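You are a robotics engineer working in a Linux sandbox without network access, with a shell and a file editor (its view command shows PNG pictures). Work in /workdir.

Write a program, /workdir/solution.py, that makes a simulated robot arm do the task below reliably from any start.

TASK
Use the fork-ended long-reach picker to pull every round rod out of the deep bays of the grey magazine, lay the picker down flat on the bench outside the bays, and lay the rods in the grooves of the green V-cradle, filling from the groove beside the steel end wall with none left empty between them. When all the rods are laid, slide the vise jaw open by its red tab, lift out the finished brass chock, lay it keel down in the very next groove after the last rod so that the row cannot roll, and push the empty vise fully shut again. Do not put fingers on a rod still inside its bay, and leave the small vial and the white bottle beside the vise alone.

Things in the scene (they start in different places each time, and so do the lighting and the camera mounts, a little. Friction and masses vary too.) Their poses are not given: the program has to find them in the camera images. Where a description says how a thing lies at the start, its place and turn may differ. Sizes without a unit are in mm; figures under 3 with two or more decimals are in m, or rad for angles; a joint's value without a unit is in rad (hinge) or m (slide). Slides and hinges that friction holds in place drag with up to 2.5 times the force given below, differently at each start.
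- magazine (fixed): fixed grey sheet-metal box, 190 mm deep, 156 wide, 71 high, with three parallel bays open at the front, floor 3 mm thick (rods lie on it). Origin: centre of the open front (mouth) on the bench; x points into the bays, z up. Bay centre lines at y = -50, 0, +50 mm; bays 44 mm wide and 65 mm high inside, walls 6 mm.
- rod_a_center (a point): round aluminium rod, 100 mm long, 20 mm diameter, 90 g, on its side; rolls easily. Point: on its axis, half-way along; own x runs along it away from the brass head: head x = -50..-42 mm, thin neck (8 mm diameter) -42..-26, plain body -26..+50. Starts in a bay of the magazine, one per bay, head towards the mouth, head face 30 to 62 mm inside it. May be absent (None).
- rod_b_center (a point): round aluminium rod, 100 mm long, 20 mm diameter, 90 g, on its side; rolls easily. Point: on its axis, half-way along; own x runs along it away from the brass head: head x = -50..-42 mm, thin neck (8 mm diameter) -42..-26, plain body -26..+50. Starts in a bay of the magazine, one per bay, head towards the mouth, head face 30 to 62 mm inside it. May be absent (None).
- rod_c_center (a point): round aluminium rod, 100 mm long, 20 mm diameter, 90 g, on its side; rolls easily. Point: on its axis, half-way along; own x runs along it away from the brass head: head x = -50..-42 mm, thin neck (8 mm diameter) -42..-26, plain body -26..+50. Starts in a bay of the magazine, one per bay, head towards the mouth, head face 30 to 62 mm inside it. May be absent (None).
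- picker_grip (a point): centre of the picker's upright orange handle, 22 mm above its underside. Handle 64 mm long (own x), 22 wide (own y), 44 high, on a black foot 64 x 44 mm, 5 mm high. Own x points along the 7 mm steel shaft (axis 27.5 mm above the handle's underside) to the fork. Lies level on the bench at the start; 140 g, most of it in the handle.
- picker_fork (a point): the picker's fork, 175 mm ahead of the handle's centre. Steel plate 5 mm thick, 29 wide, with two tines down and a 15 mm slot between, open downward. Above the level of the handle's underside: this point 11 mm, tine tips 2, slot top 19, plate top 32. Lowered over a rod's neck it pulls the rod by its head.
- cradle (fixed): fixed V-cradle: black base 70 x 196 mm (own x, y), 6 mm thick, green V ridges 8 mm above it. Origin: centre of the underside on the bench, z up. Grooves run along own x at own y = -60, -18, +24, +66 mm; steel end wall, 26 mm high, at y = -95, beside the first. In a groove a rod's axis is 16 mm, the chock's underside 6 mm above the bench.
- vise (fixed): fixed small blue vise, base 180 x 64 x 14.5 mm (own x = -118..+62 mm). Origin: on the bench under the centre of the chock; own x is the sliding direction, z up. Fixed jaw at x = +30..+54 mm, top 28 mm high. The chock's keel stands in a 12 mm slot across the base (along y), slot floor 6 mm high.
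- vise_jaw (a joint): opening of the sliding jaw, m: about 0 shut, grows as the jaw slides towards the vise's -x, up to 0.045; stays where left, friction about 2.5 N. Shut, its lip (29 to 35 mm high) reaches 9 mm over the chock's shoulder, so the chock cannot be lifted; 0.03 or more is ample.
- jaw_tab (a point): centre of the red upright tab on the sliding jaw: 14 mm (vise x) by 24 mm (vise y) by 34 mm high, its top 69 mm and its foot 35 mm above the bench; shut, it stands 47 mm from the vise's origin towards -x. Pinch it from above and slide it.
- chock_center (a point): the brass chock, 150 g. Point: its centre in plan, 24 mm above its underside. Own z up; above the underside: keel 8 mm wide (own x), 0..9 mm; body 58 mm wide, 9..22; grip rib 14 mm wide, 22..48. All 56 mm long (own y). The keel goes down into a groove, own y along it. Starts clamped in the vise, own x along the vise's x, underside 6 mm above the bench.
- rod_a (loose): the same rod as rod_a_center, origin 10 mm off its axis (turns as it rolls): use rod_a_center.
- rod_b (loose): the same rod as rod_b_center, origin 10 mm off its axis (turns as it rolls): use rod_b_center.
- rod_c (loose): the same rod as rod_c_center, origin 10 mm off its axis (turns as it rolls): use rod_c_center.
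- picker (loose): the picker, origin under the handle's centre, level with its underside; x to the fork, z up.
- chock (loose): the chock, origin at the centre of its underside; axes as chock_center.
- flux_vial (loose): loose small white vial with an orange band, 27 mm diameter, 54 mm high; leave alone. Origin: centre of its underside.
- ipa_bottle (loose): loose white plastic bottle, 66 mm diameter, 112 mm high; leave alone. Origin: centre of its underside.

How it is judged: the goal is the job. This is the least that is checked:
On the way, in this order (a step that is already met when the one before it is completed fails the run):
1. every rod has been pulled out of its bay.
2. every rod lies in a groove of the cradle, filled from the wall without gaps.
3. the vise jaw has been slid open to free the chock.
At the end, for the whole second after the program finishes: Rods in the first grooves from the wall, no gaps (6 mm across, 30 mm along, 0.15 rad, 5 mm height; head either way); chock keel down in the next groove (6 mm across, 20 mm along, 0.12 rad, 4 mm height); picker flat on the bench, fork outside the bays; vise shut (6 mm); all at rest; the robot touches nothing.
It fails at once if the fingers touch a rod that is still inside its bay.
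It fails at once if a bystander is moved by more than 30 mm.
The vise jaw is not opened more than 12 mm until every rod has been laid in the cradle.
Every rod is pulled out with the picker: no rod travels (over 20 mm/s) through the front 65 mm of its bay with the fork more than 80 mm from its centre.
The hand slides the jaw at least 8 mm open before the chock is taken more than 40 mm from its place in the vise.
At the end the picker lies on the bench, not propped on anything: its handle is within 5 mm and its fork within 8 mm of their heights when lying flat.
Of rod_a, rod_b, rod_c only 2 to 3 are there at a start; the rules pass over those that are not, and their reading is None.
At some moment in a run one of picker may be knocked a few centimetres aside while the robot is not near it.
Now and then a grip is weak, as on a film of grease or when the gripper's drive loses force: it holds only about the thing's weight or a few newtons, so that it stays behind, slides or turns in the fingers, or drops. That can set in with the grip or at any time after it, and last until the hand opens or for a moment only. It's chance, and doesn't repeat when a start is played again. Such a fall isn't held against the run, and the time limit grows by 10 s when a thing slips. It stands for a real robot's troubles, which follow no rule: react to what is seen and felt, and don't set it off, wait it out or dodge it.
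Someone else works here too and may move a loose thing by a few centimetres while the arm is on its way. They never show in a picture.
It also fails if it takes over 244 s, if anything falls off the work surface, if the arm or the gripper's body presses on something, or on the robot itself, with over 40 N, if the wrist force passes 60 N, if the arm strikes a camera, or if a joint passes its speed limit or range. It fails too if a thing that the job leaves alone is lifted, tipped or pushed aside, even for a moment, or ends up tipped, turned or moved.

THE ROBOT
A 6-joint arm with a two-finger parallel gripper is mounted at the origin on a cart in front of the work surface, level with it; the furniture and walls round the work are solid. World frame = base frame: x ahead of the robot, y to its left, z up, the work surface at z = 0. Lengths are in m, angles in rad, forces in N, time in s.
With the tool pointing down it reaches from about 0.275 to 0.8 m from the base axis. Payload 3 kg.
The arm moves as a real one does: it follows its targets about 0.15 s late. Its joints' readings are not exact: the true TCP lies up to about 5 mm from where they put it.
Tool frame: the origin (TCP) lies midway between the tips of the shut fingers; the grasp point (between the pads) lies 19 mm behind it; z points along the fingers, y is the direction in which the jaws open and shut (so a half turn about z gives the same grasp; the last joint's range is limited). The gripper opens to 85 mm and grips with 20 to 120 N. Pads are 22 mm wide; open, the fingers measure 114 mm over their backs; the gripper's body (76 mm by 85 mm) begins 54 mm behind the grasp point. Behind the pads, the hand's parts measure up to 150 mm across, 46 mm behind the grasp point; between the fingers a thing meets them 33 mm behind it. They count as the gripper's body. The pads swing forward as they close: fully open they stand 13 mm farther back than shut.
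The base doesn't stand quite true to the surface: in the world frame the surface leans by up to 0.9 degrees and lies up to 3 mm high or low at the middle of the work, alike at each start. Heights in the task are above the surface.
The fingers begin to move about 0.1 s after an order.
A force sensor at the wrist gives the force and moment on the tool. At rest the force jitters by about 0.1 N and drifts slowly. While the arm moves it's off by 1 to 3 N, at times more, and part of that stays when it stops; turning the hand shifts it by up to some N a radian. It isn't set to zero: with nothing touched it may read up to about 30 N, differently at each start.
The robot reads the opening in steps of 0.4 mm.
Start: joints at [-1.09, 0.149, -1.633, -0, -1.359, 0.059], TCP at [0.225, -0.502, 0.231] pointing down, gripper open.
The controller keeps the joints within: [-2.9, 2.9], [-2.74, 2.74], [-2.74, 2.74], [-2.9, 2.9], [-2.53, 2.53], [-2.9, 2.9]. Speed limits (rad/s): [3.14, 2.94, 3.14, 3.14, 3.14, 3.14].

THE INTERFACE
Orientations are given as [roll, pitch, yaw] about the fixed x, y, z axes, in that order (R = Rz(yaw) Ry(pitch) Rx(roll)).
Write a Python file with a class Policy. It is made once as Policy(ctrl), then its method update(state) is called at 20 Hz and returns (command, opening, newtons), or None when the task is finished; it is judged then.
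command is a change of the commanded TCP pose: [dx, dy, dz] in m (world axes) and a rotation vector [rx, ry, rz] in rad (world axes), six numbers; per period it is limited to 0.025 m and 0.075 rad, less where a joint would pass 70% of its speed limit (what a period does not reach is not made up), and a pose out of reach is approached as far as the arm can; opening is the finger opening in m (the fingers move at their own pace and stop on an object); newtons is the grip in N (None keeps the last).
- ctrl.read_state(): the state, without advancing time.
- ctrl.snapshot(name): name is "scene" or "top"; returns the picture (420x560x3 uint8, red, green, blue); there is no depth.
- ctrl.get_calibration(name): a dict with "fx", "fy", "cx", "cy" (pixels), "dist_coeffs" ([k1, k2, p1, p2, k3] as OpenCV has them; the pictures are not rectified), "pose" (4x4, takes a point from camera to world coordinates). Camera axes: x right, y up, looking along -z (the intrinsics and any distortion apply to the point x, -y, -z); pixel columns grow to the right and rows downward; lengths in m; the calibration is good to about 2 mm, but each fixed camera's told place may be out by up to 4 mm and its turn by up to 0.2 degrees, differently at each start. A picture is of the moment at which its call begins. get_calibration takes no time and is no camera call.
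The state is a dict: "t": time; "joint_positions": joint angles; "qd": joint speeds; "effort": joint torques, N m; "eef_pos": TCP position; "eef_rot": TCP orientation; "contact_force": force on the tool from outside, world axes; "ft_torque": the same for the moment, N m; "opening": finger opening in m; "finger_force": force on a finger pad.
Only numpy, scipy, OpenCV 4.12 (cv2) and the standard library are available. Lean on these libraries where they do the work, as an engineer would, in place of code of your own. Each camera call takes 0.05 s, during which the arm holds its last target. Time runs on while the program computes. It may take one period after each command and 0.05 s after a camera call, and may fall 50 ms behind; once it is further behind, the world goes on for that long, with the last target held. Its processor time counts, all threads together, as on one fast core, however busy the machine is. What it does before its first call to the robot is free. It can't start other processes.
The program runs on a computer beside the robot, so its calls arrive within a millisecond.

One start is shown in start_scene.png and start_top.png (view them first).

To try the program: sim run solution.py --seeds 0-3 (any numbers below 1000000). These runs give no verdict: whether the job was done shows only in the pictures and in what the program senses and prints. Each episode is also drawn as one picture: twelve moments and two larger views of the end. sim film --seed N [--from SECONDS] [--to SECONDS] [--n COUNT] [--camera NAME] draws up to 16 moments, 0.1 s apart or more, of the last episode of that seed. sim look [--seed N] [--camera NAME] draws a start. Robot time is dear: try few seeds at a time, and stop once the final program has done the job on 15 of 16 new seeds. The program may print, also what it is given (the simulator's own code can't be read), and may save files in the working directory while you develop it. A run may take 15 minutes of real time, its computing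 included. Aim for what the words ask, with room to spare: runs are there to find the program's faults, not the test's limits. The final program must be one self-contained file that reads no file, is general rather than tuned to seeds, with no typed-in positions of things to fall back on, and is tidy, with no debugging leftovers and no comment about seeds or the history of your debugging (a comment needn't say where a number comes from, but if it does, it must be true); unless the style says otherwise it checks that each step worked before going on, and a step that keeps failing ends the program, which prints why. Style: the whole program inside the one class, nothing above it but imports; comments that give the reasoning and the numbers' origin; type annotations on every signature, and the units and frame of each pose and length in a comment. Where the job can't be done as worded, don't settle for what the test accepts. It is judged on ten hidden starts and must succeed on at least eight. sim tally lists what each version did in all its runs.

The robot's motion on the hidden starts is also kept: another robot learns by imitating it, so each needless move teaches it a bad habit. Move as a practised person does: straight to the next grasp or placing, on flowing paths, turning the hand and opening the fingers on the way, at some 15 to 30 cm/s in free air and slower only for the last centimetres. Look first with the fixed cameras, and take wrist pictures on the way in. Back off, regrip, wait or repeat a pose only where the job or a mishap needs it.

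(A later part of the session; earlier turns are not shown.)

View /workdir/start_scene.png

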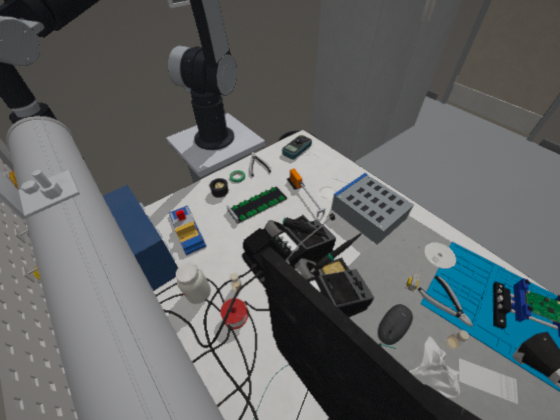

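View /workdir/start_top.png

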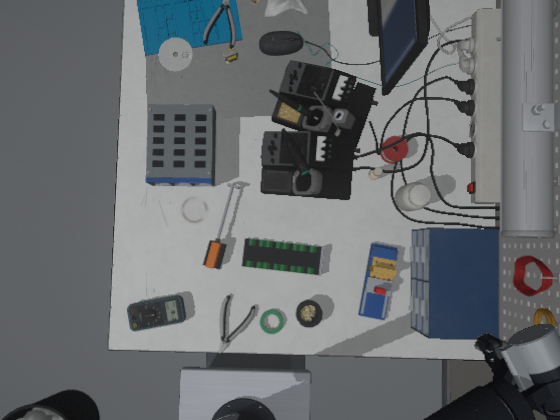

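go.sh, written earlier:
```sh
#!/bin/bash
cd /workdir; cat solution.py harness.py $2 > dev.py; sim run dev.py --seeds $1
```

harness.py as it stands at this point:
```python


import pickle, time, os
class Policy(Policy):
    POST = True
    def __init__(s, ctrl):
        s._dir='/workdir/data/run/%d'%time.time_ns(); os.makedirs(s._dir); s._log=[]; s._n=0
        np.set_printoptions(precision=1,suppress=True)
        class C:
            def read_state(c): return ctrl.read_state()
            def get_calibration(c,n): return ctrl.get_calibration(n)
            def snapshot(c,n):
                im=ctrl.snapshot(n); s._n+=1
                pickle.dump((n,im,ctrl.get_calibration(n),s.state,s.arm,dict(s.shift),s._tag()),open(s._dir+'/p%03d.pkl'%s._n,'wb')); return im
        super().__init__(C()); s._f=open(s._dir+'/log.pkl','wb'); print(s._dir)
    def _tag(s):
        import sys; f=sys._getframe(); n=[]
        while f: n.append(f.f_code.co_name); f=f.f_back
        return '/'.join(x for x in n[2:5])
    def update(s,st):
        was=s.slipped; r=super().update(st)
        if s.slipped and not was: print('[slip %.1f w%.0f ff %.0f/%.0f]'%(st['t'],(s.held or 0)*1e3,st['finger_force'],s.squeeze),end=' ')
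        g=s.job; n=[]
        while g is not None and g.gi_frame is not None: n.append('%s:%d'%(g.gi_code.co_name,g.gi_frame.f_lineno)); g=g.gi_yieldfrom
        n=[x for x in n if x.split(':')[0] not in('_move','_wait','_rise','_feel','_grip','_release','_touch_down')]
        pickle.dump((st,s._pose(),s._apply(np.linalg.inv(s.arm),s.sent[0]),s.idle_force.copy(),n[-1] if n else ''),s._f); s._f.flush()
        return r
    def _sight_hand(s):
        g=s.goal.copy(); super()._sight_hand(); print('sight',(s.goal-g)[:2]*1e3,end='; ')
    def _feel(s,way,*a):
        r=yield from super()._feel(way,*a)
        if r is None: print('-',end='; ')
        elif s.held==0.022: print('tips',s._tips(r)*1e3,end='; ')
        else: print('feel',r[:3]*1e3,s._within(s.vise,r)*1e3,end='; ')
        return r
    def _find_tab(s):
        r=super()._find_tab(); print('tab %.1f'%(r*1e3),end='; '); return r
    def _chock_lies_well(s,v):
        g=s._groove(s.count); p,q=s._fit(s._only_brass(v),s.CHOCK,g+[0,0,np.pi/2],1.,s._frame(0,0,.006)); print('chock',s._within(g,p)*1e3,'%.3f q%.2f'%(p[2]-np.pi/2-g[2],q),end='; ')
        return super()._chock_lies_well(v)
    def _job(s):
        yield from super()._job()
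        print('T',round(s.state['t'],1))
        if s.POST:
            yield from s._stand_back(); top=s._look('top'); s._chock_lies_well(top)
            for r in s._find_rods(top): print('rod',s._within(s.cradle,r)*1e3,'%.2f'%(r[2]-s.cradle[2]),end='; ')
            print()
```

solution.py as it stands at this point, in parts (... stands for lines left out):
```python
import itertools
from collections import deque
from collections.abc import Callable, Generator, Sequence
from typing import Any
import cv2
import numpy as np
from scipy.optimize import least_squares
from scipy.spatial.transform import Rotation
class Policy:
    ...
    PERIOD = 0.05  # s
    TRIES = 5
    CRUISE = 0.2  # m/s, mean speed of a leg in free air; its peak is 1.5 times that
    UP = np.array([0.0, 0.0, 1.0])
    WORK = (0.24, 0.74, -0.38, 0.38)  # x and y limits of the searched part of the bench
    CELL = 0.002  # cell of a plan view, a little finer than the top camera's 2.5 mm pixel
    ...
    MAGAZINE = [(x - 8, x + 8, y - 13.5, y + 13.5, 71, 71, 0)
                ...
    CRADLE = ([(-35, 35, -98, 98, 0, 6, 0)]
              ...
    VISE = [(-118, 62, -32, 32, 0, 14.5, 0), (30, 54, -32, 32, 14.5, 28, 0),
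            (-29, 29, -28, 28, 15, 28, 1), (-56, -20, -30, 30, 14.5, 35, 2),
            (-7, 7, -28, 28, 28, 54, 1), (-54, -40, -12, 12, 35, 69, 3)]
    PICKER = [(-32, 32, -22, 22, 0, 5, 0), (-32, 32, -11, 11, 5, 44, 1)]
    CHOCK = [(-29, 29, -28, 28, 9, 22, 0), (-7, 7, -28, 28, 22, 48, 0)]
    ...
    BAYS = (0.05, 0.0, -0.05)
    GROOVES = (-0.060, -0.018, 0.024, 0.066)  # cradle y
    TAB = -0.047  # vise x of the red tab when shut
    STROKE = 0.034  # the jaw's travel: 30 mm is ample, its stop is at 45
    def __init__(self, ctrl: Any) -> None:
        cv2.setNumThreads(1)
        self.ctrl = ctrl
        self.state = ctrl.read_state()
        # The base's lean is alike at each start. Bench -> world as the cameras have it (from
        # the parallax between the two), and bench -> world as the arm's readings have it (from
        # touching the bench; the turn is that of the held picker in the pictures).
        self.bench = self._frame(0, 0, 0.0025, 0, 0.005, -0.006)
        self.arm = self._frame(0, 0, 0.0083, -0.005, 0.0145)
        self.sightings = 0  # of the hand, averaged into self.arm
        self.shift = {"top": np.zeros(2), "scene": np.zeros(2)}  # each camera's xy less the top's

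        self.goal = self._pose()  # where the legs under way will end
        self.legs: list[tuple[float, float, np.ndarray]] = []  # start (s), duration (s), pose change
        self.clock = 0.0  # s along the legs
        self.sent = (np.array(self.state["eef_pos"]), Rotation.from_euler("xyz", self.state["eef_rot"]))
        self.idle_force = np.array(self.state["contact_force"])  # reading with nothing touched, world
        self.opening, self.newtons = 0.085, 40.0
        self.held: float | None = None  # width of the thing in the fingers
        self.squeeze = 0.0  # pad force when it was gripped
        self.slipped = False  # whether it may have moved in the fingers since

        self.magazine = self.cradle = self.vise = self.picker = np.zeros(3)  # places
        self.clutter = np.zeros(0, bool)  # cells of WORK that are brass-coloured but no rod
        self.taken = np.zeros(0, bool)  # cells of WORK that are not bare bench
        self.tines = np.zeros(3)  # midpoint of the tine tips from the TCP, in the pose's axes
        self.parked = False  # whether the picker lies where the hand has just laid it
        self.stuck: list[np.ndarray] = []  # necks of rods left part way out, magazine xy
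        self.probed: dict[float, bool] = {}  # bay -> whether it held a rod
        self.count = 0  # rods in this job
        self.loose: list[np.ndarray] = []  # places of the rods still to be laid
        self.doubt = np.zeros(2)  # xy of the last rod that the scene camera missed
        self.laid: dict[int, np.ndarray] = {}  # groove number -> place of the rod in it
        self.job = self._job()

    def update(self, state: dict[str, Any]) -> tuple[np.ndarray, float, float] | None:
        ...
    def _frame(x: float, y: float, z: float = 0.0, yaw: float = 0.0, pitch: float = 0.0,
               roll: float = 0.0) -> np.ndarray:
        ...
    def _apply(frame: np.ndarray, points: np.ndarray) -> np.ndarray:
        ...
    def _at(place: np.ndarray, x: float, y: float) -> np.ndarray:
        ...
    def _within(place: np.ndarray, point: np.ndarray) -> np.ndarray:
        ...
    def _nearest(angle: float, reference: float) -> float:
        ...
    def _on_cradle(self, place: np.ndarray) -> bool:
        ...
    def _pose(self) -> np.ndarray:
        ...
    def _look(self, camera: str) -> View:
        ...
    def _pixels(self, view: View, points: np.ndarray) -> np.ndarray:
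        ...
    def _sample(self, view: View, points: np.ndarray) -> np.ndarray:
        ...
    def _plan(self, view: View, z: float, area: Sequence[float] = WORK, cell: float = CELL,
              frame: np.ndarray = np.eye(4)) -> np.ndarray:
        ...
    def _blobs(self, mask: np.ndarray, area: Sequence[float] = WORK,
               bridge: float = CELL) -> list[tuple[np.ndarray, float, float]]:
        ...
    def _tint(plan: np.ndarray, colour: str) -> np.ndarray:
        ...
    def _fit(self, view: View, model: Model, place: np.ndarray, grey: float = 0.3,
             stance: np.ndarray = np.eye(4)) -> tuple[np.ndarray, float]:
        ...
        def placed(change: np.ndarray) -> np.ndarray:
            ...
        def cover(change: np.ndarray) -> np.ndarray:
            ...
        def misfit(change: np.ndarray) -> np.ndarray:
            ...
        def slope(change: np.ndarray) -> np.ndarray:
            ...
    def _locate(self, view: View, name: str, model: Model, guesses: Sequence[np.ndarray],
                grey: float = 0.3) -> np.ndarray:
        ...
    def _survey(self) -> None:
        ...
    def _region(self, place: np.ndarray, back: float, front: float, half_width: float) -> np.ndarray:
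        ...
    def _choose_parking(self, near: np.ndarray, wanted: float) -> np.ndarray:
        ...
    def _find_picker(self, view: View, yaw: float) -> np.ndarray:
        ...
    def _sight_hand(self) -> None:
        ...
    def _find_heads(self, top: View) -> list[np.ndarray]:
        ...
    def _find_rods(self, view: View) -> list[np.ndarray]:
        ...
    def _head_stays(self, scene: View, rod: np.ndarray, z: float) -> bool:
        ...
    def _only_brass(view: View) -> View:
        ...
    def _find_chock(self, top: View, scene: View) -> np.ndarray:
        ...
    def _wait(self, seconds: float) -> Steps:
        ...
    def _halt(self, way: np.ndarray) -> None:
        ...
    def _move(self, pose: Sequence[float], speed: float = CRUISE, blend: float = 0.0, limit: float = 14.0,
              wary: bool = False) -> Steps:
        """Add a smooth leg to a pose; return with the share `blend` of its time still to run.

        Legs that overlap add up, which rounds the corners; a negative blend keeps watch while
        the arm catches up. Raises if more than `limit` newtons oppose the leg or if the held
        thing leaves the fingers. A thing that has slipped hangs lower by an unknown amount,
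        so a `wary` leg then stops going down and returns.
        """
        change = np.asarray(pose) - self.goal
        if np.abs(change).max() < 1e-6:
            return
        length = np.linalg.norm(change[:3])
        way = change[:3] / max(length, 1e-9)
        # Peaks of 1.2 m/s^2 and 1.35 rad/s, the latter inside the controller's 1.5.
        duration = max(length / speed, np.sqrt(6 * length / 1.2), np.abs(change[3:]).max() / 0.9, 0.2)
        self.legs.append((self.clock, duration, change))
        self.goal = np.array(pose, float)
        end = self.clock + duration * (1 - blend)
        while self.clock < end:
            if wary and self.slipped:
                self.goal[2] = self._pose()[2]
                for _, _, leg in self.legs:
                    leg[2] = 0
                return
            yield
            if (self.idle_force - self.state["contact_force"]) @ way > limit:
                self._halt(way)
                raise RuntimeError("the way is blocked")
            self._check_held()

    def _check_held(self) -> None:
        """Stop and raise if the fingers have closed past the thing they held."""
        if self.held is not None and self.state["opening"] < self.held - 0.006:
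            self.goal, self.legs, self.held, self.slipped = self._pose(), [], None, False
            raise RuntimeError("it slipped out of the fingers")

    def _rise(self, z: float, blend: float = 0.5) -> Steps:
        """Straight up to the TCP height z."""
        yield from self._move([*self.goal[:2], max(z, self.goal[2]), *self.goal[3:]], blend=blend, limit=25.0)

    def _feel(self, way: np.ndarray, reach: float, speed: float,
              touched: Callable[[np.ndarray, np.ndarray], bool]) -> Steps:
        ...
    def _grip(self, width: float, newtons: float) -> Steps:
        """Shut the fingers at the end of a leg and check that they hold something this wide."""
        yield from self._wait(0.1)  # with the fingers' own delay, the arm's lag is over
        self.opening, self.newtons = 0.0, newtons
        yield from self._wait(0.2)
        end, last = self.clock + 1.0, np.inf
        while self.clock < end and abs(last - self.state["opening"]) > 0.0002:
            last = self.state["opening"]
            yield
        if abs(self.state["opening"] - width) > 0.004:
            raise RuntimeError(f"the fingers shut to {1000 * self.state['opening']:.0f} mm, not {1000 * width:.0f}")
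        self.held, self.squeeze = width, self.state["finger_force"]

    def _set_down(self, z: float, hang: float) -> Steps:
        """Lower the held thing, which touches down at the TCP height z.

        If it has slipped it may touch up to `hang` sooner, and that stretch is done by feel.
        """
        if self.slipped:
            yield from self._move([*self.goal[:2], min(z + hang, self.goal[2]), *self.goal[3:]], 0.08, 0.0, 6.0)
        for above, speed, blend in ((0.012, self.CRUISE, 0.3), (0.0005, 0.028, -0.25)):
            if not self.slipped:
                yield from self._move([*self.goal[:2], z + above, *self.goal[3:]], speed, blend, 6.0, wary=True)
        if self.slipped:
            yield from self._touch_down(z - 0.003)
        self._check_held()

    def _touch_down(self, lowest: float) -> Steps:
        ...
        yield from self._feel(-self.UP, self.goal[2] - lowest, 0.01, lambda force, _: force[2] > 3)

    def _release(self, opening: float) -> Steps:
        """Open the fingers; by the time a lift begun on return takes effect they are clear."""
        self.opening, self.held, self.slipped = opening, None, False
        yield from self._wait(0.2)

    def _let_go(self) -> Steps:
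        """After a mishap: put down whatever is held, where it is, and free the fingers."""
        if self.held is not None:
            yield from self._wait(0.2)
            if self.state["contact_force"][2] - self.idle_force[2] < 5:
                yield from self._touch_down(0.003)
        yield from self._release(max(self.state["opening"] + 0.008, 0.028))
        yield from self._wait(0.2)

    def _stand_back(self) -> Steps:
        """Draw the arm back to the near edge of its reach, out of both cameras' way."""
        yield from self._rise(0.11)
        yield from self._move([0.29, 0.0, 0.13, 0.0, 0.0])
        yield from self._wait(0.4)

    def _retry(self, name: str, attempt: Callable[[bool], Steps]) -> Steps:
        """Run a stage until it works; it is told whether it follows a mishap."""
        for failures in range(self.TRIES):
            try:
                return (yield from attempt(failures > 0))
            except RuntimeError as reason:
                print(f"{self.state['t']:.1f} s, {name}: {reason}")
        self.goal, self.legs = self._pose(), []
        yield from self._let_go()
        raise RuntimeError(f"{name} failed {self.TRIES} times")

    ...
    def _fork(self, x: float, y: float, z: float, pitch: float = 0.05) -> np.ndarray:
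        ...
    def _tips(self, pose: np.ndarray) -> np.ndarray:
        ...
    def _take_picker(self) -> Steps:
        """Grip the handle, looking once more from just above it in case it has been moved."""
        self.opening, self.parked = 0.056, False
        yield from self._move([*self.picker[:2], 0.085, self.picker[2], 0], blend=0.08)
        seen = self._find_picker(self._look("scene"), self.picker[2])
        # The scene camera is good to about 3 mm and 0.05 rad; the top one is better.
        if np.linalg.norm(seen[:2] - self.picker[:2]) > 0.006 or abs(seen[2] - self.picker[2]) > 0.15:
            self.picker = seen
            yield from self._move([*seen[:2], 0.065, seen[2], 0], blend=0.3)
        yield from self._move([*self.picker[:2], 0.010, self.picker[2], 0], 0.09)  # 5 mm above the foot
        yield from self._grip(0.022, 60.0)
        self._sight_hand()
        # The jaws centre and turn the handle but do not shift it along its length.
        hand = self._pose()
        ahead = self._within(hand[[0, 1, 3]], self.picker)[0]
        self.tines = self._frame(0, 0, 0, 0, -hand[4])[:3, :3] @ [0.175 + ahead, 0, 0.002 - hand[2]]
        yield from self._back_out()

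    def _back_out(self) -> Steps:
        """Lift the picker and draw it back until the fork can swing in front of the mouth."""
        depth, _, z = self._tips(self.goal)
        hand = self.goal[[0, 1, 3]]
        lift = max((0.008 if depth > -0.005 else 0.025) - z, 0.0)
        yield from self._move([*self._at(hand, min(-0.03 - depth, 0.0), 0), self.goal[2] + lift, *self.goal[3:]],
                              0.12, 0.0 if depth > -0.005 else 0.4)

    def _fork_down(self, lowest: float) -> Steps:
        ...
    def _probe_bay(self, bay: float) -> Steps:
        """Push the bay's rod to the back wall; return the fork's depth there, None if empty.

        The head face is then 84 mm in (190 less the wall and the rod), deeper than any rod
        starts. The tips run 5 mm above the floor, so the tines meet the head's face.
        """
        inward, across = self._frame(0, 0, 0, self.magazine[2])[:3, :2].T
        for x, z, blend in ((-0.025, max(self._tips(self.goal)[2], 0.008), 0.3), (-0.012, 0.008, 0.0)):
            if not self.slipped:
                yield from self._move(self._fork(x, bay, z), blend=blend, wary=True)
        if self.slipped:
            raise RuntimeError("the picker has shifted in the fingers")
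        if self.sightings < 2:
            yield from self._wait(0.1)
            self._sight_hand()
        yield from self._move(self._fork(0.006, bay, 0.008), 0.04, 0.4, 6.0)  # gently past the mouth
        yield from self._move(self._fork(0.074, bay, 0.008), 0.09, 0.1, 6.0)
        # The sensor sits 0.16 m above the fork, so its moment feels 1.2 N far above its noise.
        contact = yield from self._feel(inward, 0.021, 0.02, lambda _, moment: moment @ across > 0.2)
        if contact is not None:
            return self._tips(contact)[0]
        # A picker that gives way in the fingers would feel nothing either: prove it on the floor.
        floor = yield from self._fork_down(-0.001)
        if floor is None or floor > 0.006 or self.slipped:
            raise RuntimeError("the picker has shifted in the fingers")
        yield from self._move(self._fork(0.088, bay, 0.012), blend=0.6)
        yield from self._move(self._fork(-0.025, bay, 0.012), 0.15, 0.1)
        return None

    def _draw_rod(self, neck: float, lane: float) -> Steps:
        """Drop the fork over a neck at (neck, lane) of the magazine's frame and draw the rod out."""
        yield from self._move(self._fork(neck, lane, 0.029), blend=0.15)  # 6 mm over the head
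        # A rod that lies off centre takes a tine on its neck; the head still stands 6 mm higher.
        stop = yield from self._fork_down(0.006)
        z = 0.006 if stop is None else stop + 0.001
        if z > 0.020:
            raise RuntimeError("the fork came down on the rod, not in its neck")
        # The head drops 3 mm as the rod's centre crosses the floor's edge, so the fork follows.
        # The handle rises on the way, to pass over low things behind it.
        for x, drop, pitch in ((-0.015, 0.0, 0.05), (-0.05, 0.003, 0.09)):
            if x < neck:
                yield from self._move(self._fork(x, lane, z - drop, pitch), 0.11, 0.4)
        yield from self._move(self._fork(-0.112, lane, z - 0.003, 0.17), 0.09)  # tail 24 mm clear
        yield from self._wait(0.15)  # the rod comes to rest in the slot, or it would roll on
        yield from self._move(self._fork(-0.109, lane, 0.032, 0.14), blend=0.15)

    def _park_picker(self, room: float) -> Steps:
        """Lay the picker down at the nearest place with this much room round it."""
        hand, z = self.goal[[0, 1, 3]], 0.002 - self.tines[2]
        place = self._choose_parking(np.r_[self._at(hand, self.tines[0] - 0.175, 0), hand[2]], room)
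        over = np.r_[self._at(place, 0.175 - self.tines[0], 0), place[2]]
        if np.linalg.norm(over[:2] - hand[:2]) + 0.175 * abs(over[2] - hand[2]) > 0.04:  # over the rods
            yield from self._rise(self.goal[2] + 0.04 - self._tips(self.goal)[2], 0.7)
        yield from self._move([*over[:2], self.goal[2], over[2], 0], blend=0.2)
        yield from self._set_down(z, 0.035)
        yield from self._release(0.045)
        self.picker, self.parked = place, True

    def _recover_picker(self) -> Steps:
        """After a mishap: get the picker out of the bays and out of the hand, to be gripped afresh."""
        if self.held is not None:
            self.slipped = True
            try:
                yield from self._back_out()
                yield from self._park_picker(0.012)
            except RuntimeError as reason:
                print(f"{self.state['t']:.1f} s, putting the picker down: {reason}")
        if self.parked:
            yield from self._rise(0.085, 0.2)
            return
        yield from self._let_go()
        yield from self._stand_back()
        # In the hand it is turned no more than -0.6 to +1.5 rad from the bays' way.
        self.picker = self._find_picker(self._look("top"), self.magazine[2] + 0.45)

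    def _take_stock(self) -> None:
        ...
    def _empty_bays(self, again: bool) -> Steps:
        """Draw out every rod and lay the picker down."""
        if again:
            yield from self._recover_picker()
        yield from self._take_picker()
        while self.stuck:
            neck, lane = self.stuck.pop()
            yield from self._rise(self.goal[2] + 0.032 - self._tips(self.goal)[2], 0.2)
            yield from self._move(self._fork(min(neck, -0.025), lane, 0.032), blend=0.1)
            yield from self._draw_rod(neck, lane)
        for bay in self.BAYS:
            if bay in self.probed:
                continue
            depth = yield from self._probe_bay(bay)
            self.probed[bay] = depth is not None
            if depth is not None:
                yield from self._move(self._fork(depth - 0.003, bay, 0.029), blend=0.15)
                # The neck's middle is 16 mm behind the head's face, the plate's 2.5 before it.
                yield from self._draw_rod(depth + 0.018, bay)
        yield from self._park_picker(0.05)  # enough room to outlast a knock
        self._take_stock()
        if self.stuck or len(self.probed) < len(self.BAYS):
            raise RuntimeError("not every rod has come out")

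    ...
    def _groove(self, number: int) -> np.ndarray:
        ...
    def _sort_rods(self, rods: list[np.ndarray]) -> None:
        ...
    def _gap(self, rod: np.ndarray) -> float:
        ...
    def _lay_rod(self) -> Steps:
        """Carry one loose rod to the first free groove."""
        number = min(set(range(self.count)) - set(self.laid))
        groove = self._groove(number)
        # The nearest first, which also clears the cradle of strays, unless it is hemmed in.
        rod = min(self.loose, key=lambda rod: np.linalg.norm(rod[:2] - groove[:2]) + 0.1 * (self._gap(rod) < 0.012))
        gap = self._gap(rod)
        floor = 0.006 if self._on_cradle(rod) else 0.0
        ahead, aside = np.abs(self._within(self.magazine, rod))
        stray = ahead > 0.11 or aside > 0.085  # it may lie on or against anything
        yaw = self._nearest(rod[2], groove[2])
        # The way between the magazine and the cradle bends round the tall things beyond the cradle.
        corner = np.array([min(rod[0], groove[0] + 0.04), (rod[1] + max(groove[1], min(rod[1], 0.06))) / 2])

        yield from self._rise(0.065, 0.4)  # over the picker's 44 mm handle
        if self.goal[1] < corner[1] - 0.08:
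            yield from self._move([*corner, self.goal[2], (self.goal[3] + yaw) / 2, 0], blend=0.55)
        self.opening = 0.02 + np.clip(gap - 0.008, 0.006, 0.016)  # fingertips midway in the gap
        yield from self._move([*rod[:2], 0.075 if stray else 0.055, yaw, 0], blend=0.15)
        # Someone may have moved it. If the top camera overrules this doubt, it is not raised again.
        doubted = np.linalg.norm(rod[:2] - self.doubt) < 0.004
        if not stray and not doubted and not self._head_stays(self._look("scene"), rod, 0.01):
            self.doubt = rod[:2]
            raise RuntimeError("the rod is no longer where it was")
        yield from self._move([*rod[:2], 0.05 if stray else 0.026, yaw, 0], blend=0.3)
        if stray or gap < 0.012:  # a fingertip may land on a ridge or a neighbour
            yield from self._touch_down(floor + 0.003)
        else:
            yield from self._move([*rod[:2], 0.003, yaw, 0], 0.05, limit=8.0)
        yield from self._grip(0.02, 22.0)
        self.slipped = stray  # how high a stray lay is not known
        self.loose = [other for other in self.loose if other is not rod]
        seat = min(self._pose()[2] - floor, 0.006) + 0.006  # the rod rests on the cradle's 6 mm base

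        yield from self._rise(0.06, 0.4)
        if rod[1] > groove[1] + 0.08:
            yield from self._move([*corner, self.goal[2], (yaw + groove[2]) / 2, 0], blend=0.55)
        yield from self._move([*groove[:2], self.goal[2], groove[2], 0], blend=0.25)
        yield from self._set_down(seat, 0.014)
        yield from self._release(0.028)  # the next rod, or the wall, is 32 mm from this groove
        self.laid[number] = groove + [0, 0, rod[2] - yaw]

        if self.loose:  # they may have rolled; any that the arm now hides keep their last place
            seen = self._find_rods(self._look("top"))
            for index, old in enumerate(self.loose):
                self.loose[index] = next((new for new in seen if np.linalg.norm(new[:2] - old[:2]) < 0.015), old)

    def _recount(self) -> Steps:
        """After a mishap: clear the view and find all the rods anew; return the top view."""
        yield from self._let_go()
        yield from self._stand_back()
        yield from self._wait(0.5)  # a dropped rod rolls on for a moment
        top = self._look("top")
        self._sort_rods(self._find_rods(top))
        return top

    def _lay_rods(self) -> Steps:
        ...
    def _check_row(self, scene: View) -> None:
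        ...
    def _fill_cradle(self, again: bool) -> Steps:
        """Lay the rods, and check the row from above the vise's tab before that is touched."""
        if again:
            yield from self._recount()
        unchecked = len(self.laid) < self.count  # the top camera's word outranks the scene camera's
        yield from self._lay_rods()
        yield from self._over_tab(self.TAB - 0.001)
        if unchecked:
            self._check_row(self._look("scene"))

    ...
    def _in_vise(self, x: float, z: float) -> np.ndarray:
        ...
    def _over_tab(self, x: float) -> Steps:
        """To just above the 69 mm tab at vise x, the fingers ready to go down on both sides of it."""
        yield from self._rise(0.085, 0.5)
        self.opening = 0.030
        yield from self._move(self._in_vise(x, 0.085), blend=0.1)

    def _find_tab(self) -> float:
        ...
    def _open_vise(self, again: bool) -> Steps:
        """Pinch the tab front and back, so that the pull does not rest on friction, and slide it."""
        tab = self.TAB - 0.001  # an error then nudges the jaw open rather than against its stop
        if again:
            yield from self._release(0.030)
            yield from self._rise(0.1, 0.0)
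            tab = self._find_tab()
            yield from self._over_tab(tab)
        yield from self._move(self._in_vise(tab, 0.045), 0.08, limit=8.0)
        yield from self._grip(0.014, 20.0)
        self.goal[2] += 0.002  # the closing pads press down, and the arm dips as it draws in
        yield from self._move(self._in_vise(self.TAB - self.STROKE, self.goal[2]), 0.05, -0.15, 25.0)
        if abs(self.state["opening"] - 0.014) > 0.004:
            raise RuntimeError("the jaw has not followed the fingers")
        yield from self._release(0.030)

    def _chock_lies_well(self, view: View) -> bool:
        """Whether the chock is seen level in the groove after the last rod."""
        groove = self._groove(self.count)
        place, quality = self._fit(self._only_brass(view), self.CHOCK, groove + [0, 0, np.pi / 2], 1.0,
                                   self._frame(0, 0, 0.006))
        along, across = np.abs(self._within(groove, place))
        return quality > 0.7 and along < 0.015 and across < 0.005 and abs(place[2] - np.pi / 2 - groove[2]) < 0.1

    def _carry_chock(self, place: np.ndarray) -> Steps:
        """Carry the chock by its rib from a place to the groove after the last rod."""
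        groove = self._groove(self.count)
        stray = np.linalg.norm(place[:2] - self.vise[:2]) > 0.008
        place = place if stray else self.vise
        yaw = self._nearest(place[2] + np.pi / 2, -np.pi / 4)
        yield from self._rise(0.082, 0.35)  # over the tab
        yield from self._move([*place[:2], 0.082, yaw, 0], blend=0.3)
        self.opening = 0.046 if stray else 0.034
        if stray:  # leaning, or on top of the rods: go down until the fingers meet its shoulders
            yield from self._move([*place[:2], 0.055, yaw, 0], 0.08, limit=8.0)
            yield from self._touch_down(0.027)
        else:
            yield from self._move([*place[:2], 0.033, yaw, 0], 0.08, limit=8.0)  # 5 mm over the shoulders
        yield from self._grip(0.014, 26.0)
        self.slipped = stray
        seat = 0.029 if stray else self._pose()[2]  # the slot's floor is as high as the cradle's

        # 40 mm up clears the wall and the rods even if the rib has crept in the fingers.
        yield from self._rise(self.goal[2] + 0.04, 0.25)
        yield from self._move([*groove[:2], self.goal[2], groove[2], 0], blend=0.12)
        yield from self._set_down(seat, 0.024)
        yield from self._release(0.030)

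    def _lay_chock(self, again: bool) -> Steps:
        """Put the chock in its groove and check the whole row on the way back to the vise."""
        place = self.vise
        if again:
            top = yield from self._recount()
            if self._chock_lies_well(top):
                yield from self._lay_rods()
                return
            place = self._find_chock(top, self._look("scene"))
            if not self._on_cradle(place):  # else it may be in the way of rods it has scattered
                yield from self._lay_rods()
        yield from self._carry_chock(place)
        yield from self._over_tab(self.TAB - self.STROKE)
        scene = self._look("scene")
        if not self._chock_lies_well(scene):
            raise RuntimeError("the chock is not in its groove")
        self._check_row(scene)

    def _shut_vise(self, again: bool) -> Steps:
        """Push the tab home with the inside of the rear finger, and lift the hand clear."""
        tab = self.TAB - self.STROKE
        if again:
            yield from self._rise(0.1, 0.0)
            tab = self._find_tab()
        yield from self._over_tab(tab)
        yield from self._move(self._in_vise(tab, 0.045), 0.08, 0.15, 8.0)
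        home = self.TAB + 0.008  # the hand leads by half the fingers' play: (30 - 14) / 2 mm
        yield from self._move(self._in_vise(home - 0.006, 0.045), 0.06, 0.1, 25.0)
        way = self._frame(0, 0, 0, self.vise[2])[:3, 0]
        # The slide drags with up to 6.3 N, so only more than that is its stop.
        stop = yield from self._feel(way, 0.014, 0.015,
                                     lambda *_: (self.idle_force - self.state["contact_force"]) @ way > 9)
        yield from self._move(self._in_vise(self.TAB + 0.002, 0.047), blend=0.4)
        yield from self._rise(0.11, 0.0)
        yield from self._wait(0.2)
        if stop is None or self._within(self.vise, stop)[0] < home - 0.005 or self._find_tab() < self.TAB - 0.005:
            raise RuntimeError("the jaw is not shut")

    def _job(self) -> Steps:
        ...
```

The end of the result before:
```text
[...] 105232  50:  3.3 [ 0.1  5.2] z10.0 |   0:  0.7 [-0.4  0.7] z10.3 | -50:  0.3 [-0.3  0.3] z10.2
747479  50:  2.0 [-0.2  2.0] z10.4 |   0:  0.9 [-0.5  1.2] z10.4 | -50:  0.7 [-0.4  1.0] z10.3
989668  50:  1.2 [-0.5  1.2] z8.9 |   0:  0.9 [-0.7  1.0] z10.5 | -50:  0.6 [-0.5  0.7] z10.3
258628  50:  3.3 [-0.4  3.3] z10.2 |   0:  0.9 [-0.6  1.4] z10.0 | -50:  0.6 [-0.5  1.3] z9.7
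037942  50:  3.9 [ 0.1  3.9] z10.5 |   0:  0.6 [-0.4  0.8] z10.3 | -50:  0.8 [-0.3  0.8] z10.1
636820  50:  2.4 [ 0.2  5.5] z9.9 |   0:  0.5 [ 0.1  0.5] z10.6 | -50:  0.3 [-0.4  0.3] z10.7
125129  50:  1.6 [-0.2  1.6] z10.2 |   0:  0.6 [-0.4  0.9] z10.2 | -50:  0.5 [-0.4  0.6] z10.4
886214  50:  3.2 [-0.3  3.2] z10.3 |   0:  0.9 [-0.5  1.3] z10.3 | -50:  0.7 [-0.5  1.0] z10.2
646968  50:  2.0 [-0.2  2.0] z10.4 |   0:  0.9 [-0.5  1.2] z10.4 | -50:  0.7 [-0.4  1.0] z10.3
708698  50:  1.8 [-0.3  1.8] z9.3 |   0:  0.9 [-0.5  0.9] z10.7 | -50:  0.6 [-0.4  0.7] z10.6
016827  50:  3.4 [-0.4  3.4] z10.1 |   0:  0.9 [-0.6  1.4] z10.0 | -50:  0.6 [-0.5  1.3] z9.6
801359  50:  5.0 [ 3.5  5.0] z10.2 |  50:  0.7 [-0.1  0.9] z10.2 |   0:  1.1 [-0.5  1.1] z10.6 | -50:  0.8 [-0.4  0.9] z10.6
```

```bash
cd /workdir; python3 - <<'E'
s=open('solution.py').read()
def rep(a,b):
    global s
    assert s.count(a)==1,(s.count(a),a)
    s=s.replace(a,b)
def block(a,b,new):
    global s
    i=s.index(a); j=s.index(b,i); s=s[:i]+new+s[j:]
rep("return with the share `blend` of its time still to run.","return `blend` seconds before its end.")
rep("end = self.clock + duration * (1 - blend)","end = self.clock + max(duration - blend, 0.4 * duration)")
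rep("def _rise(self, z: float, blend: float = 0.5)","def _rise(self, z: float, blend: float = 0.25)")
rep("((0.012, self.CRUISE, 0.3), (0.0005, 0.028, -0.25))","((0.012, self.CRUISE, 0.12), (0.0005, 0.028, -0.1))")
rep("self.picker[2], 0], blend=0.08)","self.picker[2], 0], blend=0.25)")
rep("seen[2], 0], blend=0.3)","seen[2], 0], blend=0.1)")
rep("0.12, 0.0 if depth > -0.005 else 0.4)","0.12, 0.0 if depth > -0.005 else 0.13)")
block("        for x, z, blend in ((-0.025","        if self.slipped:\n            raise",'''        # The first bay is reached from the right, so the base joint has to reverse at its mouth.
        # It sticks for a moment, which carries the fork 1 to 5 mm to the left.
        entry = bay - 0.0025 * (bay == self.BAYS[0])
        for x, z, blend in ((-0.025, max(self._tips(self.goal)[2], 0.008), 0.2), (-0.012, 0.008, 0.0)):
            if not self.slipped:
                yield from self._move(self._fork(x, entry, z), blend=blend, wary=True)
''')
rep("self._fork(0.006, bay, 0.008), 0.04, 0.4, 6.0)","self._fork(0.006, entry, 0.008), 0.04, 0.18, 6.0)")
rep("0.09, 0.1, 6.0)","0.09, 0.08, 6.0)")
rep("self._fork(0.088, bay, 0.012), blend=0.6)","self._fork(0.088, bay, 0.012), blend=0.12)")
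rep("0.012), 0.15, 0.1)","0.012), 0.15, 0.08)")
rep("lane, 0.029), blend=0.15)","lane, 0.029), blend=0.05)")
rep("pitch), 0.11, 0.4)","pitch), 0.11, 0.4 if drop == 0 else 0.18)")
rep("0.14), blend=0.15)","0.14), blend=0.05)")
rep("self._tips(self.goal)[2], 0.7)","self._tips(self.goal)[2], 0.2)")
rep("self._rise(0.085, 0.2)","self._rise(0.085, 0.1)")
rep("self._tips(self.goal)[2], 0.2)\n            yield from self._move(self._fork(min","self._tips(self.goal)[2], 0.05)\n            yield from self._move(self._fork(min")
rep("bay, 0.029), blend=0.15)","bay, 0.029), blend=0.05)")
rep("self._rise(0.065, 0.4)","self._rise(0.065, 0.2)")
rep("self._rise(0.06, 0.4)","self._rise(0.06, 0.2)")
s=s.replace("blend=0.55","blend=0.45")
rep("0.026, yaw, 0], blend=0.3)","0.026, yaw, 0], blend=0.1)")
rep("groove[2], 0], blend=0.25)","groove[2], 0], blend=0.2)")
rep("self._rise(0.085, 0.5)","self._rise(0.085)")
rep("self._in_vise(x, 0.085), blend=0.1)","self._in_vise(x, 0.085), blend=0.17)")
rep("0.05, -0.15, 25.0)","0.05, -0.1, 25.0)")
rep("self._rise(0.082, 0.35)","self._rise(0.082, 0.15)")
rep("0.082, yaw, 0], blend=0.3)","0.082, yaw, 0], blend=0.18)")
rep("self.goal[2] + 0.04, 0.25)","self.goal[2] + 0.04, 0.1)")
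rep("groove[2], 0], blend=0.12)","groove[2], 0], blend=0.2)")
rep("0.08, 0.15, 8.0)","0.08, 0.07, 8.0)")
rep("0.06, 0.1, 25.0)","0.06, 0.06, 25.0)")
rep("0.047), blend=0.4)","0.047), blend=0.08)")
rep('''        for x, drop, pitch in ((-0.015, 0.0, 0.05), (-0.05, 0.003, 0.09)):
            if x < neck:
                yield from self._move(self._fork(x, lane, z - drop, pitch), 0.11, 0.4 if drop == 0 else 0.18)''','''        for x, drop, pitch, blend in ((-0.015, 0.0, 0.05, 0.4), (-0.05, 0.003, 0.09, 0.18)):
            if x < neck:
                yield from self._move(self._fork(x, lane, z - drop, pitch), 0.11, blend)''')
# things that stay behind
rep('''            self.goal, self.legs, self.held, self.slipped = self._pose(), [], None, False
            raise RuntimeError("it slipped out of the fingers")
''','''            self.goal, self.legs, self.held, self.slipped = self._pose(), [], None, False
            self.stayed = bool(np.linalg.norm(self.goal[:2] - self.source) < 0.015)
            raise RuntimeError("it slipped out of the fingers")
''')
rep('''        self.held, self.squeeze = width, self.state["finger_force"]''','''        self.held, self.squeeze, self.source = width, self.state["finger_force"], self.goal[:2].copy()''')
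rep('''        self.slipped = False  # whether it may''','''        self.source = np.zeros(2)  # xy where it was gripped
        self.stayed = False  # whether the last mishap was the thing staying behind there
        self.slipped = False  # whether it may''')
rep('''    def _stand_back(self)''','''    def _stayed_behind(self) -> Steps:
        """After a mishap: let go; return whether the thing should still lie below the hand."""
        stayed, self.stayed = self.stayed, False
        yield from self._let_go()
        return stayed

    def _stand_back(self)''')
block("    def _let_go(self)","    def _stand_back(self)",'''    def _let_go(self) -> Steps:
        """After a mishap: put down whatever is held, where it is, and free the fingers.

        Returns whether the mishap left the thing lying below the hand, to be gripped again.
        """
        stayed, self.stayed = self.stayed, False
        if self.held is not None:
            yield from self._wait(0.2)
            if self.state["contact_force"][2] - self.idle_force[2] < 5:
                yield from self._touch_down(0.003)
        yield from self._release(max(self.state["opening"] + 0.008, 0.028))
        yield from self._wait(0.15)
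        return stayed

''')
rep('''        if self.parked:
            yield from self._rise(0.085, 0.1)
            return
        yield from self._let_go()
''','''        if self.parked or (yield from self._let_go()):
            yield from self._rise(0.085, 0.1)
            return
''')
rep('''        self.loose = [other for other in self.loose if other is not rod]
''','')
rep('''        self.laid[number] = groove + [0, 0, rod[2] - yaw]
''','''        self.laid[number] = groove + [0, 0, rod[2] - yaw]
        self.loose = [other for other in self.loose if other is not rod]
''')
rep('''        yield from self._let_go()
        yield from self._stand_back()
        yield from self._wait(0.5)''','''        yield from self._stand_back()
        yield from self._wait(0.5)''')
rep('''        if again:
            yield from self._recount()
''','''        if again and not (yield from self._let_go()):
            yield from self._recount()
''')
block("    def _chock_lies_well(","        yield from self._rise(0.082",'''    def _chock_lies_at(self, view: View, seat: np.ndarray) -> bool:
        """Whether the chock is seen level on a seat, a place whose yaw runs along the keel."""
        place, quality = self._fit(self._only_brass(view), self.CHOCK, seat + [0, 0, np.pi / 2], 1.0,
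                                   self._frame(0, 0, 0.006))
        along, across = np.abs(self._within(seat, place))
        return quality > 0.7 and along < 0.012 and across < 0.005 and abs(place[2] - np.pi / 2 - seat[2]) < 0.1

    def _carry_chock(self, fallen: np.ndarray | None) -> Steps:
        """Carry the chock by its rib, from the vise or the place `fallen`, to the groove after the last rod."""
        groove = self._groove(self.count)
        stray = fallen is not None
        place = fallen if stray else self.vise
        yaw = self._nearest(place[2] + np.pi / 2, -np.pi / 4)
''')
block("        place = self.vise\n        if again:","        yield from self._over_tab(self.TAB - self.STROKE)",'''        slot, fallen = self.vise - [0, 0, np.pi / 2], None
        if again and not ((yield from self._let_go()) and self._chock_lies_at(self._look("scene"), slot)):
            top = yield from self._recount()
            if self._chock_lies_at(top, self._groove(self.count)):
                yield from self._lay_rods()
                return
            if not self._chock_lies_at(top, slot):
                fallen = self._find_chock(top, self._look("scene"))
            if fallen is None or not self._on_cradle(fallen):  # else it is in the way of rods it has scattered
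                yield from self._lay_rods()
        yield from self._carry_chock(fallen)
''')
rep("self._chock_lies_well(scene)","self._chock_lies_at(scene, self._groove(self.count))")
open('solution.py','w').write(s)
h=open('harness.py').read()
h=h.replace("def _chock_lies_well(s,v):\n        g=s._groove(s.count); ","def _chock_lies_at(s,v,g):\n        ").replace("super()._chock_lies_well(v)","super()._chock_lies_at(v,g)").replace("s._chock_lies_well(top)","s._chock_lies_at(top,s._groove(s.count))")
open('harness.py','w').write(h)
E
grep -n "blend\|_rise(" solution.py | cut -c1-150
cat > inject.py <<'E'


class Policy(Policy):
    """Development only: opens the fingers once or more in mid-carry to rehearse drops."""
    def __init__(s,ctrl):
        super().__init__(ctrl); r=np.random.default_rng(); s._t0=None; s._open=0
        s._plan_={0.022:r.uniform(1.0,18), 0.02:r.uniform(0.7,2.0), 0.014:r.uniform(1.2,2.3)}
        print('inject',s._plan_)
    def update(s,st):
        r=super().update(st)
        if r is None: return r
        if s.held is None: s._t0=None
        elif s._t0 is None: s._t0=st['t']
        elif s.held in s._plan_ and st['t']-s._t0>s._plan_[s.held]:
            del s._plan_[s.held]; s._open=5; s._w=s.held; print('[DROP %.1f]'%st['t'],s._pose()*1e3)
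        if s._open: s._open-=1; return r[0],s._w+0.012,r[2]
        return r
E
time ./go.sh 14-21 inject.py
```

```text
492:    def _move(self, pose: Sequence[float], speed: float = CRUISE, blend: float = 0.0, limit: float = 14.0,
494:        """Add a smooth leg to a pose; return `blend` seconds before its end.
496:        Legs that overlap add up, which rounds the corners; a negative blend keeps watch while
510:        end = self.clock + max(duration - blend, 0.4 * duration)
530:    def _rise(self, z: float, blend: float = 0.25) -> Steps:
532:        yield from self._move([*self.goal[:2], max(z, self.goal[2]), *self.goal[3:]], blend=blend, limit=25.0)
574:        for above, speed, blend in ((0.012, self.CRUISE, 0.12), (0.0005, 0.028, -0.1)):
576:                yield from self._move([*self.goal[:2], z + above, *self.goal[3:]], speed, blend, 6.0, wary=True)
608:        yield from self._rise(0.11)
642:        yield from self._move([*self.picker[:2], 0.085, self.picker[2], 0], blend=0.25)
647:            yield from self._move([*seen[:2], 0.065, seen[2], 0], blend=0.1)
683:        for x, z, blend in ((-0.025, max(self._tips(self.goal)[2], 0.008), 0.2), (-0.012, 0.008, 0.0)):
685:                yield from self._move(self._fork(x, entry, z), blend=blend, wary=True)
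701:        yield from self._move(self._fork(0.088, bay, 0.012), blend=0.12)
707:        yield from self._move(self._fork(neck, lane, 0.029), blend=0.05)  # 6 mm over the head
715:        for x, drop, pitch, blend in ((-0.015, 0.0, 0.05, 0.4), (-0.05, 0.003, 0.09, 0.18)):
717:                yield from self._move(self._fork(x, lane, z - drop, pitch), 0.11, blend)
720:        yield from self._move(self._fork(-0.109, lane, 0.032, 0.14), blend=0.05)
728:            yield from self._rise(self.goal[2] + 0.04 - self._tips(self.goal)[2], 0.2)
729:        yield from self._move([*over[:2], self.goal[2], over[2], 0], blend=0.2)
744:            yield from self._rise(0.085, 0.1)
776:            yield from self._rise(self.goal[2] + 0.032 - self._tips(self.goal)[2], 0.05)
777:            yield from self._move(self._fork(min(neck, -0.025), lane, 0.032), blend=0.1)
785:                yield from self._move(self._fork(depth - 0.003, bay, 0.029), blend=0.05)
835:        yield from self._rise(0.065, 0.2)  # over the picker's 44 mm handle
837:            yield from self._move([*corner, self.goal[2], (self.goal[3] + yaw) / 2, 0], blend=0.45)
839:        yield from self._move([*rod[:2], 0.075 if stray else 0.055, yaw, 0], blend=0.15)
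845:        yield from self._move([*rod[:2], 0.05 if stray else 0.026, yaw, 0], blend=0.1)
854:        yield from self._rise(0.06, 0.2)
856:            yield from self._move([*corner, self.goal[2], (yaw + groove[2]) / 2, 0], blend=0.45)
857:        yield from self._move([*groove[:2], self.goal[2], groove[2], 0], blend=0.2)
904:        yield from self._rise(0.085)
906:        yield from self._move(self._in_vise(x, 0.085), blend=0.17)
923:            yield from self._rise(0.1, 0.0)
947:        yield from self._rise(0.082, 0.15)  # over the tab
948:        yield from self._move([*place[:2], 0.082, yaw, 0], blend=0.18)
960:        yield from self._rise(self.goal[2] + 0.04, 0.1)
961:        yield from self._move([*groove[:2], self.goal[2], groove[2], 0], blend=0.2)
988:            yield from self._rise(0.1, 0.0)
998:        yield from self._move(self._in_vise(self.TAB + 0.002, 0.047), blend=0.08)
999:        yield from self._rise(0.11, 0.0)
seed 14: stopped at 8.67 s: the force at the wrist passed 60 N (8.67 s, 0.28 s of it while the program computed)
  peaks (forces smoothed over 0.04 s; joint_speed as a share of its limit): {'wrist_N': 61.1, 'joint_speed': 0.25}
  printed:
    /workdir/data/run/1799222584996099726
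    inject {0.022: 2.929664021991494, 0.02: 1.786934164631023, 0.014: 1.8719858542096381}
    sight [-2.5  4. ]; sight [0.2 0.8]; tips [84.7 50.   8.5]; [DROP 7.7] [573.6 157.1  25.9   6.5  53.8]
    [slip 7.9 w22 ff 0/61] 
seed 15: ran (107.82 s, 0.97 s of it while the program computed)
  peaks (forces smoothed over 0.04 s; joint_speed as a share of its limit): {'wrist_N': 36.04, 'joint_speed': 0.32}; upsets: ['picker knocked at 49.8 s']
  printed:
    /workdir/data/run/1799222585790155269
    inject {0.022: 10.333583348323167, 0.02: 0.7152934111919194, 0.014: 1.750629454330801}
    sight [-1.5  2.8]; 5.8 s, emptying the bays: the picker has shifted in the fingers
    [slip 5.8 w22 ff 16/61] tips [-28.8  47.6   8.6]; sight [0.3 0.5]; [slip 11.4 w22 ff 35/61] 11.4 s, emptying the bays: the picker has shifted in the fingers
    tips [-29.8  47.8   1.7]; sight [0.  0.2]; tips [82.8 50.1  8.7]; -; [slip 20.8 w22 ff 31/61] 22.2 s, emptying the bays: the picker has shifted in the fingers
    tips [-97.1  -9.9   6.8]; sight [0. 0.]; tips [87.1 -0.1  8.7]; -; tips [ 87.1 -50.2   8.6]; [DROP 38.9] [ 579.2  163.3   34.7 -141.5   47.3]
    [slip 39.0 w22 ff 0/61] -; tips [ -49.3 -150.9   17.7]; [DROP 47.7] [ 556.9  158.5   63.5 -119.8   -6.7]
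    [slip 47.9 w20 ff 0/24] 48.2 s, laying the rods: it slipped out of the fingers
    -; [slip 57.4 w20 ff 24/24] feel [ 427.1 -140.8    9.7] [ 12.8 151.4]; [DROP 80.9] [ 421.3  -81.1   76.  -370.5   -0.5]
    [slip 81.1 w14 ff 0/28] 81.4 s, laying the chock: it slipped out of the fingers
    chock [12.5 -3. ] 0.005 q0.50; chock [ 2.5 -0.3] 0.018 q0.05; feel [436.9 -25.5  38.1] [ 15.9 267.1]; 87.5 s, laying the chock: the fingers shut to 19 mm, not 14
    chock [10.8 -1.2] -0.031 q0.49; chock [2.3 0. ] 0.030 q0.05; feel [436.6 -25.4  38.1] [ 15.6 267.2]; 93.7 s, laying the chock: the fingers shut to 19 mm, not 14
    chock [11.4 -2.6] 0.019 q0.48; chock [ 2.4 -0.2] 0.028 q0.06; feel [435.9 -25.1  38.1] [ 14.9 267.4]; 99.9 s, laying the chock: the fingers shut to 19 mm, not 14
    chock [10.3 -2.8] 0.001 q0.49; chock [0.8 0. ] 0.035 q0.06; feel [435.5 -25.2  38.1] [ 14.5 267.3]; 106.2 s, laying the chock: the fingers shut to 19 mm, not 14
    Stopped: laying the chock failed 5 times
seed 16: ran (63.87 s, 0.57 s of it while the program computed)
  peaks (forces smoothed over 0.04 s; joint_speed as a share of its limit): {'wrist_N': 41.86, 'joint_speed': 0.31}; upsets: ['picker was moved 20 mm at 3.1 s']
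  printed:
    /workdir/data/run/1799222585374220964
    inject {0.022: 13.813740988681001, 0.02: 1.8476693490690106, 0.014: 2.179563925772378}
    sight [-2.4 -2.7]; sight [-0.2  0.3]; tips [82.3 49.9  8.3]; -; tips [82.1 -0.1  8.9]; -; [DROP 19.3] [495.1 113.6  26.6 -87.   46.4]
    [slip 19.5 w22 ff 0/61] tips [ 78.2 -50.4   8.6]; -; tips [-61.1 124.1  19.2]; [DROP 31.0] [ 505.6 -122.4   49.    61.5  -12. ]
    [slip 31.1 w20 ff 0/24] feel [ 500.5 -122.1   25.5] [ 65.7 110. ]; 31.5 s, laying the rods: it slipped out of the fingers
    [DROP 52.9] [492.4   0.8  70.8  46.9  -2.8]
    [slip 53.1 w14 ff 0/28] feel [493.4   3.9  55.5] [ 67.5 236.2]; 53.5 s, laying the chock: it slipped out of the fingers
    chock [-4.3  1.1] -0.006 q0.94; feel [ 405.7 -239.6   45.5] [-37.2  -0.5]; tab -45.6; Done: 3 rods and the chock are in the cradle, and the vise is shut.
    T 60.4
    chock [-4.3  0.7] -0.005 q0.94; rod [-0.6 26.2] 0.03; rod [ -2.9 -60. ] 0.00; rod [  0.2 -16.7] 0.01; 
seed 17: stopped at 13.19 s: the force at the wrist passed 60 N (13.19 s, 0.36 s of it while the program computed)
  peaks (forces smoothed over 0.04 s; joint_speed as a share of its limit): {'wrist_N': 60.11, 'joint_speed': 0.24}
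  printed:
    /workdir/data/run/1799222584542480644
    inject {0.022: 8.400673750065527, 0.02: 1.886574176706475, 0.014: 1.4312822026419898}
    sight [-4.6  1.1]; sight [ 0.2 -0. ]; -; tips [95.6 49.9  2.1]; tips [84.  -0.2  8.7]; [slip 12.1 w22 ff 31/61] 
seed 18: stopped at 67.62 s: the force at the wrist passed 60 N (67.62 s, 0.23 s of it while the program computed)
  peaks (forces smoothed over 0.04 s; joint_speed as a share of its limit): {'wrist_N': 63.44, 'joint_speed': 0.34}; upsets: ['picker was moved 35 mm at 2.5 s', 'picker knocked at 34.2 s']
  printed:
    /workdir/data/run/1799222635754787771
    inject {0.022: 15.297989024353484, 0.02: 1.914036313242825, 0.014: 1.8444486373222486}
    sight [2.1 2.4]; sight [-0.5  0.3]; tips [87.9 49.8  8.5]; -; tips [87.7 -0.3  8.4]; -; [DROP 20.0] [ 525.3  121.1   26.2 -136.3   46.6]
    [slip 20.1 w22 ff 0/61] tips [ 80.2 -50.2   8.9]; -; 23.5 s, emptying the bays: the way is blocked
    tips [-98.  -98.3  21.2]; sight [0. 0.]; [DROP 34.5] [ 469.  -148.3   58.1  -29.4   -5.7]
    [slip 34.7 w20 ff 0/24] feel [ 468.4 -152.4   29.8] [ 19.2 139. ]; 36.3 s, laying the rods: it slipped out of the fingers
    feel [ 473.4 -165.3   25.1] [ 25.1 126.5]; [slip 43.8 w20 ff 21/21] feel [ 468.7 -152.5   20.9] [ 19.5 139. ]; [DROP 64.5] [ 467.4  -75.5   75.7 -326.1   -0.6]
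    [slip 64.6 w14 ff 0/31] feel [472.  -26.3  53.9] [ 13.6 265.1]; 67.4 s, laying the chock: it slipped out of the fingers
seed 19: ran (52.37 s, 0.22 s of it while the program computed)
  peaks (forces smoothed over 0.04 s; joint_speed as a share of its limit): {'wrist_N': 29.78, 'joint_speed': 0.29}; upsets: ['picker knocked at 12.1 s']
  printed:
    /workdir/data/run/1799222658569886321
    inject {0.022: 5.230464972780701, 0.02: 1.9480308715253583, 0.014: 2.2238956263762555}
    sight [2.3 4. ]; sight [0.1 0.7]; tips [85.2 49.9  8.8]; -; [DROP 9.9] [ 512.1  253.8   21.5 -142.    52. ]
    [slip 10.1 w22 ff 0/61] 10.4 s, emptying the bays: it slipped out of the fingers
    sight [-0.1  0.2]; 17.6 s, emptying the bays: the way is blocked
    [slip 17.6 w22 ff 71/60] tips [-27.1  -0.1   1.9]; sight [-0.  -0.1]; tips [85.2 -0.1  8.7]; -; tips [ 85.2 -50.2   8.8]; -; 35.2 s, emptying the bays: the way is blocked
    [slip 35.2 w22 ff 59/60] tips [ -52.6 -110.6    4.8]; sight [-0.  -0.2]; 43.7 s, emptying the bays: not every rod has come out
    sight [-0.1 -0.1]; tips [-60.8 -48.6  17.3]; 48.4 s, emptying the bays: the way is blocked
    tips [-60.9 -49.3  -4.1]; Stopped: emptying the bays failed 5 times
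seed 20: stopped at 30.94 s: the force at the wrist passed 60 N (30.94 s, 0.28 s of it while the program computed)
  peaks (forces smoothed over 0.04 s; joint_speed as a share of its limit): {'wrist_N': 61.1, 'joint_speed': 0.25}; upsets: ['picker was moved 26 mm at 2.5 s']
  printed:
    /workdir/data/run/1799222865700783685
    inject {0.022: 1.9611456181846014, 0.02: 0.8510634862385015, 0.014: 2.22950258095001}
    sight [-2.8 -4.1]; sight [0.5 0.2]; [DROP 6.9] [500.9 162.5  26.  -58.   48.2]
    [slip 7.1 w22 ff 0/61] tips [80.  49.9  8.8]; -; 10.4 s, emptying the bays: the way is blocked
    tips [-55.2   4.   23.5]; sight [0. 0.]; -; tips [95.7 -0.1  2.1]; tips [ 86.1 -50.2   8.7]; -; 27.2 s, emptying the bays: not every rod has come out
    sight [0. 0.]; [slip 29.4 w22 ff 42/61] 
seed 21: ran (74.31 s, 0.31 s of it while the program computed)
  peaks (forces smoothed over 0.04 s; joint_speed as a share of its limit): {'wrist_N': 22.65, 'joint_speed': 0.33}; upsets: ['picker knocked at 37.5 s']
  printed:
    /workdir/data/run/1799222908081509539
    inject {0.022: 17.520223941939445, 0.02: 1.3552827853519722, 0.014: 2.272040030003112}
    sight [1.7 5.1]; sight [0.6 0.7]; -; tips [95.6 49.9  2.1]; 9.8 s, emptying the bays: the picker has shifted in the fingers
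    [slip 9.8 w22 ff 31/61] tips [-43.9  48.4   6.6]; sight [0.  0.2]; tips [82.6 -0.   8.5]; [slip 18.4 w22 ff 18/61] tips [102.5   0.6  10.2]; 21.5 s, emptying the bays: the picker has shifted in the fingers
    tips [-81.7  48.5   5.1]; sight [0.  0.1]; tips [ 81.9 -49.9   8.7]; -; [DROP 39.9] [507.9 -20.   64.1  17.8  -1.5]
    [slip 40.1 w20 ff 0/24] 40.4 s, laying the rods: it slipped out of the fingers
    feel [491.8 -43.3  12.5] [ 53.  246.5]; [slip 48.9 w20 ff 24/24] -; [DROP 65.8] [485.4 -37.   56.5  59.5  -7.6]
    [slip 65.9 w14 ff 0/28] feel [482.7 -36.8  39.9] [ 44.7 254.1]; chock [-6.8  0.8] 0.022 q0.95; feel [ 432.6 -299.4   45.5] [-37.4  -0.4]; tab -46.8; Done: 2 rods and the chock are in the cradle, and the vise is shut.
    T 70.9
    chock [-6.7 -0.9] -0.000 q0.86; rod [ -0.7 -17.2] 0.00; rod [ -0.4 -62.3] -0.03; 
seed 14 drawn, picture: /workdir/pics/film_60_14.png
seed 15 drawn, picture: /workdir/pics/film_60_15.png
seed 16 drawn, picture: /workdir/pics/film_60_16.png
seed 17 drawn, picture: /workdir/pics/film_60_17.png
seed 18 drawn, picture: /workdir/pics/film_60_18.png
seed 19 drawn, picture: /workdir/pics/film_60_19.png
seed 20 drawn, picture: /workdir/pics/film_60_20.png
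seed 21 drawn, picture: /workdir/pics/film_60_21.png
8 run

real	11m34.014s
user	0m0.197s
sys	0m0.080s
```

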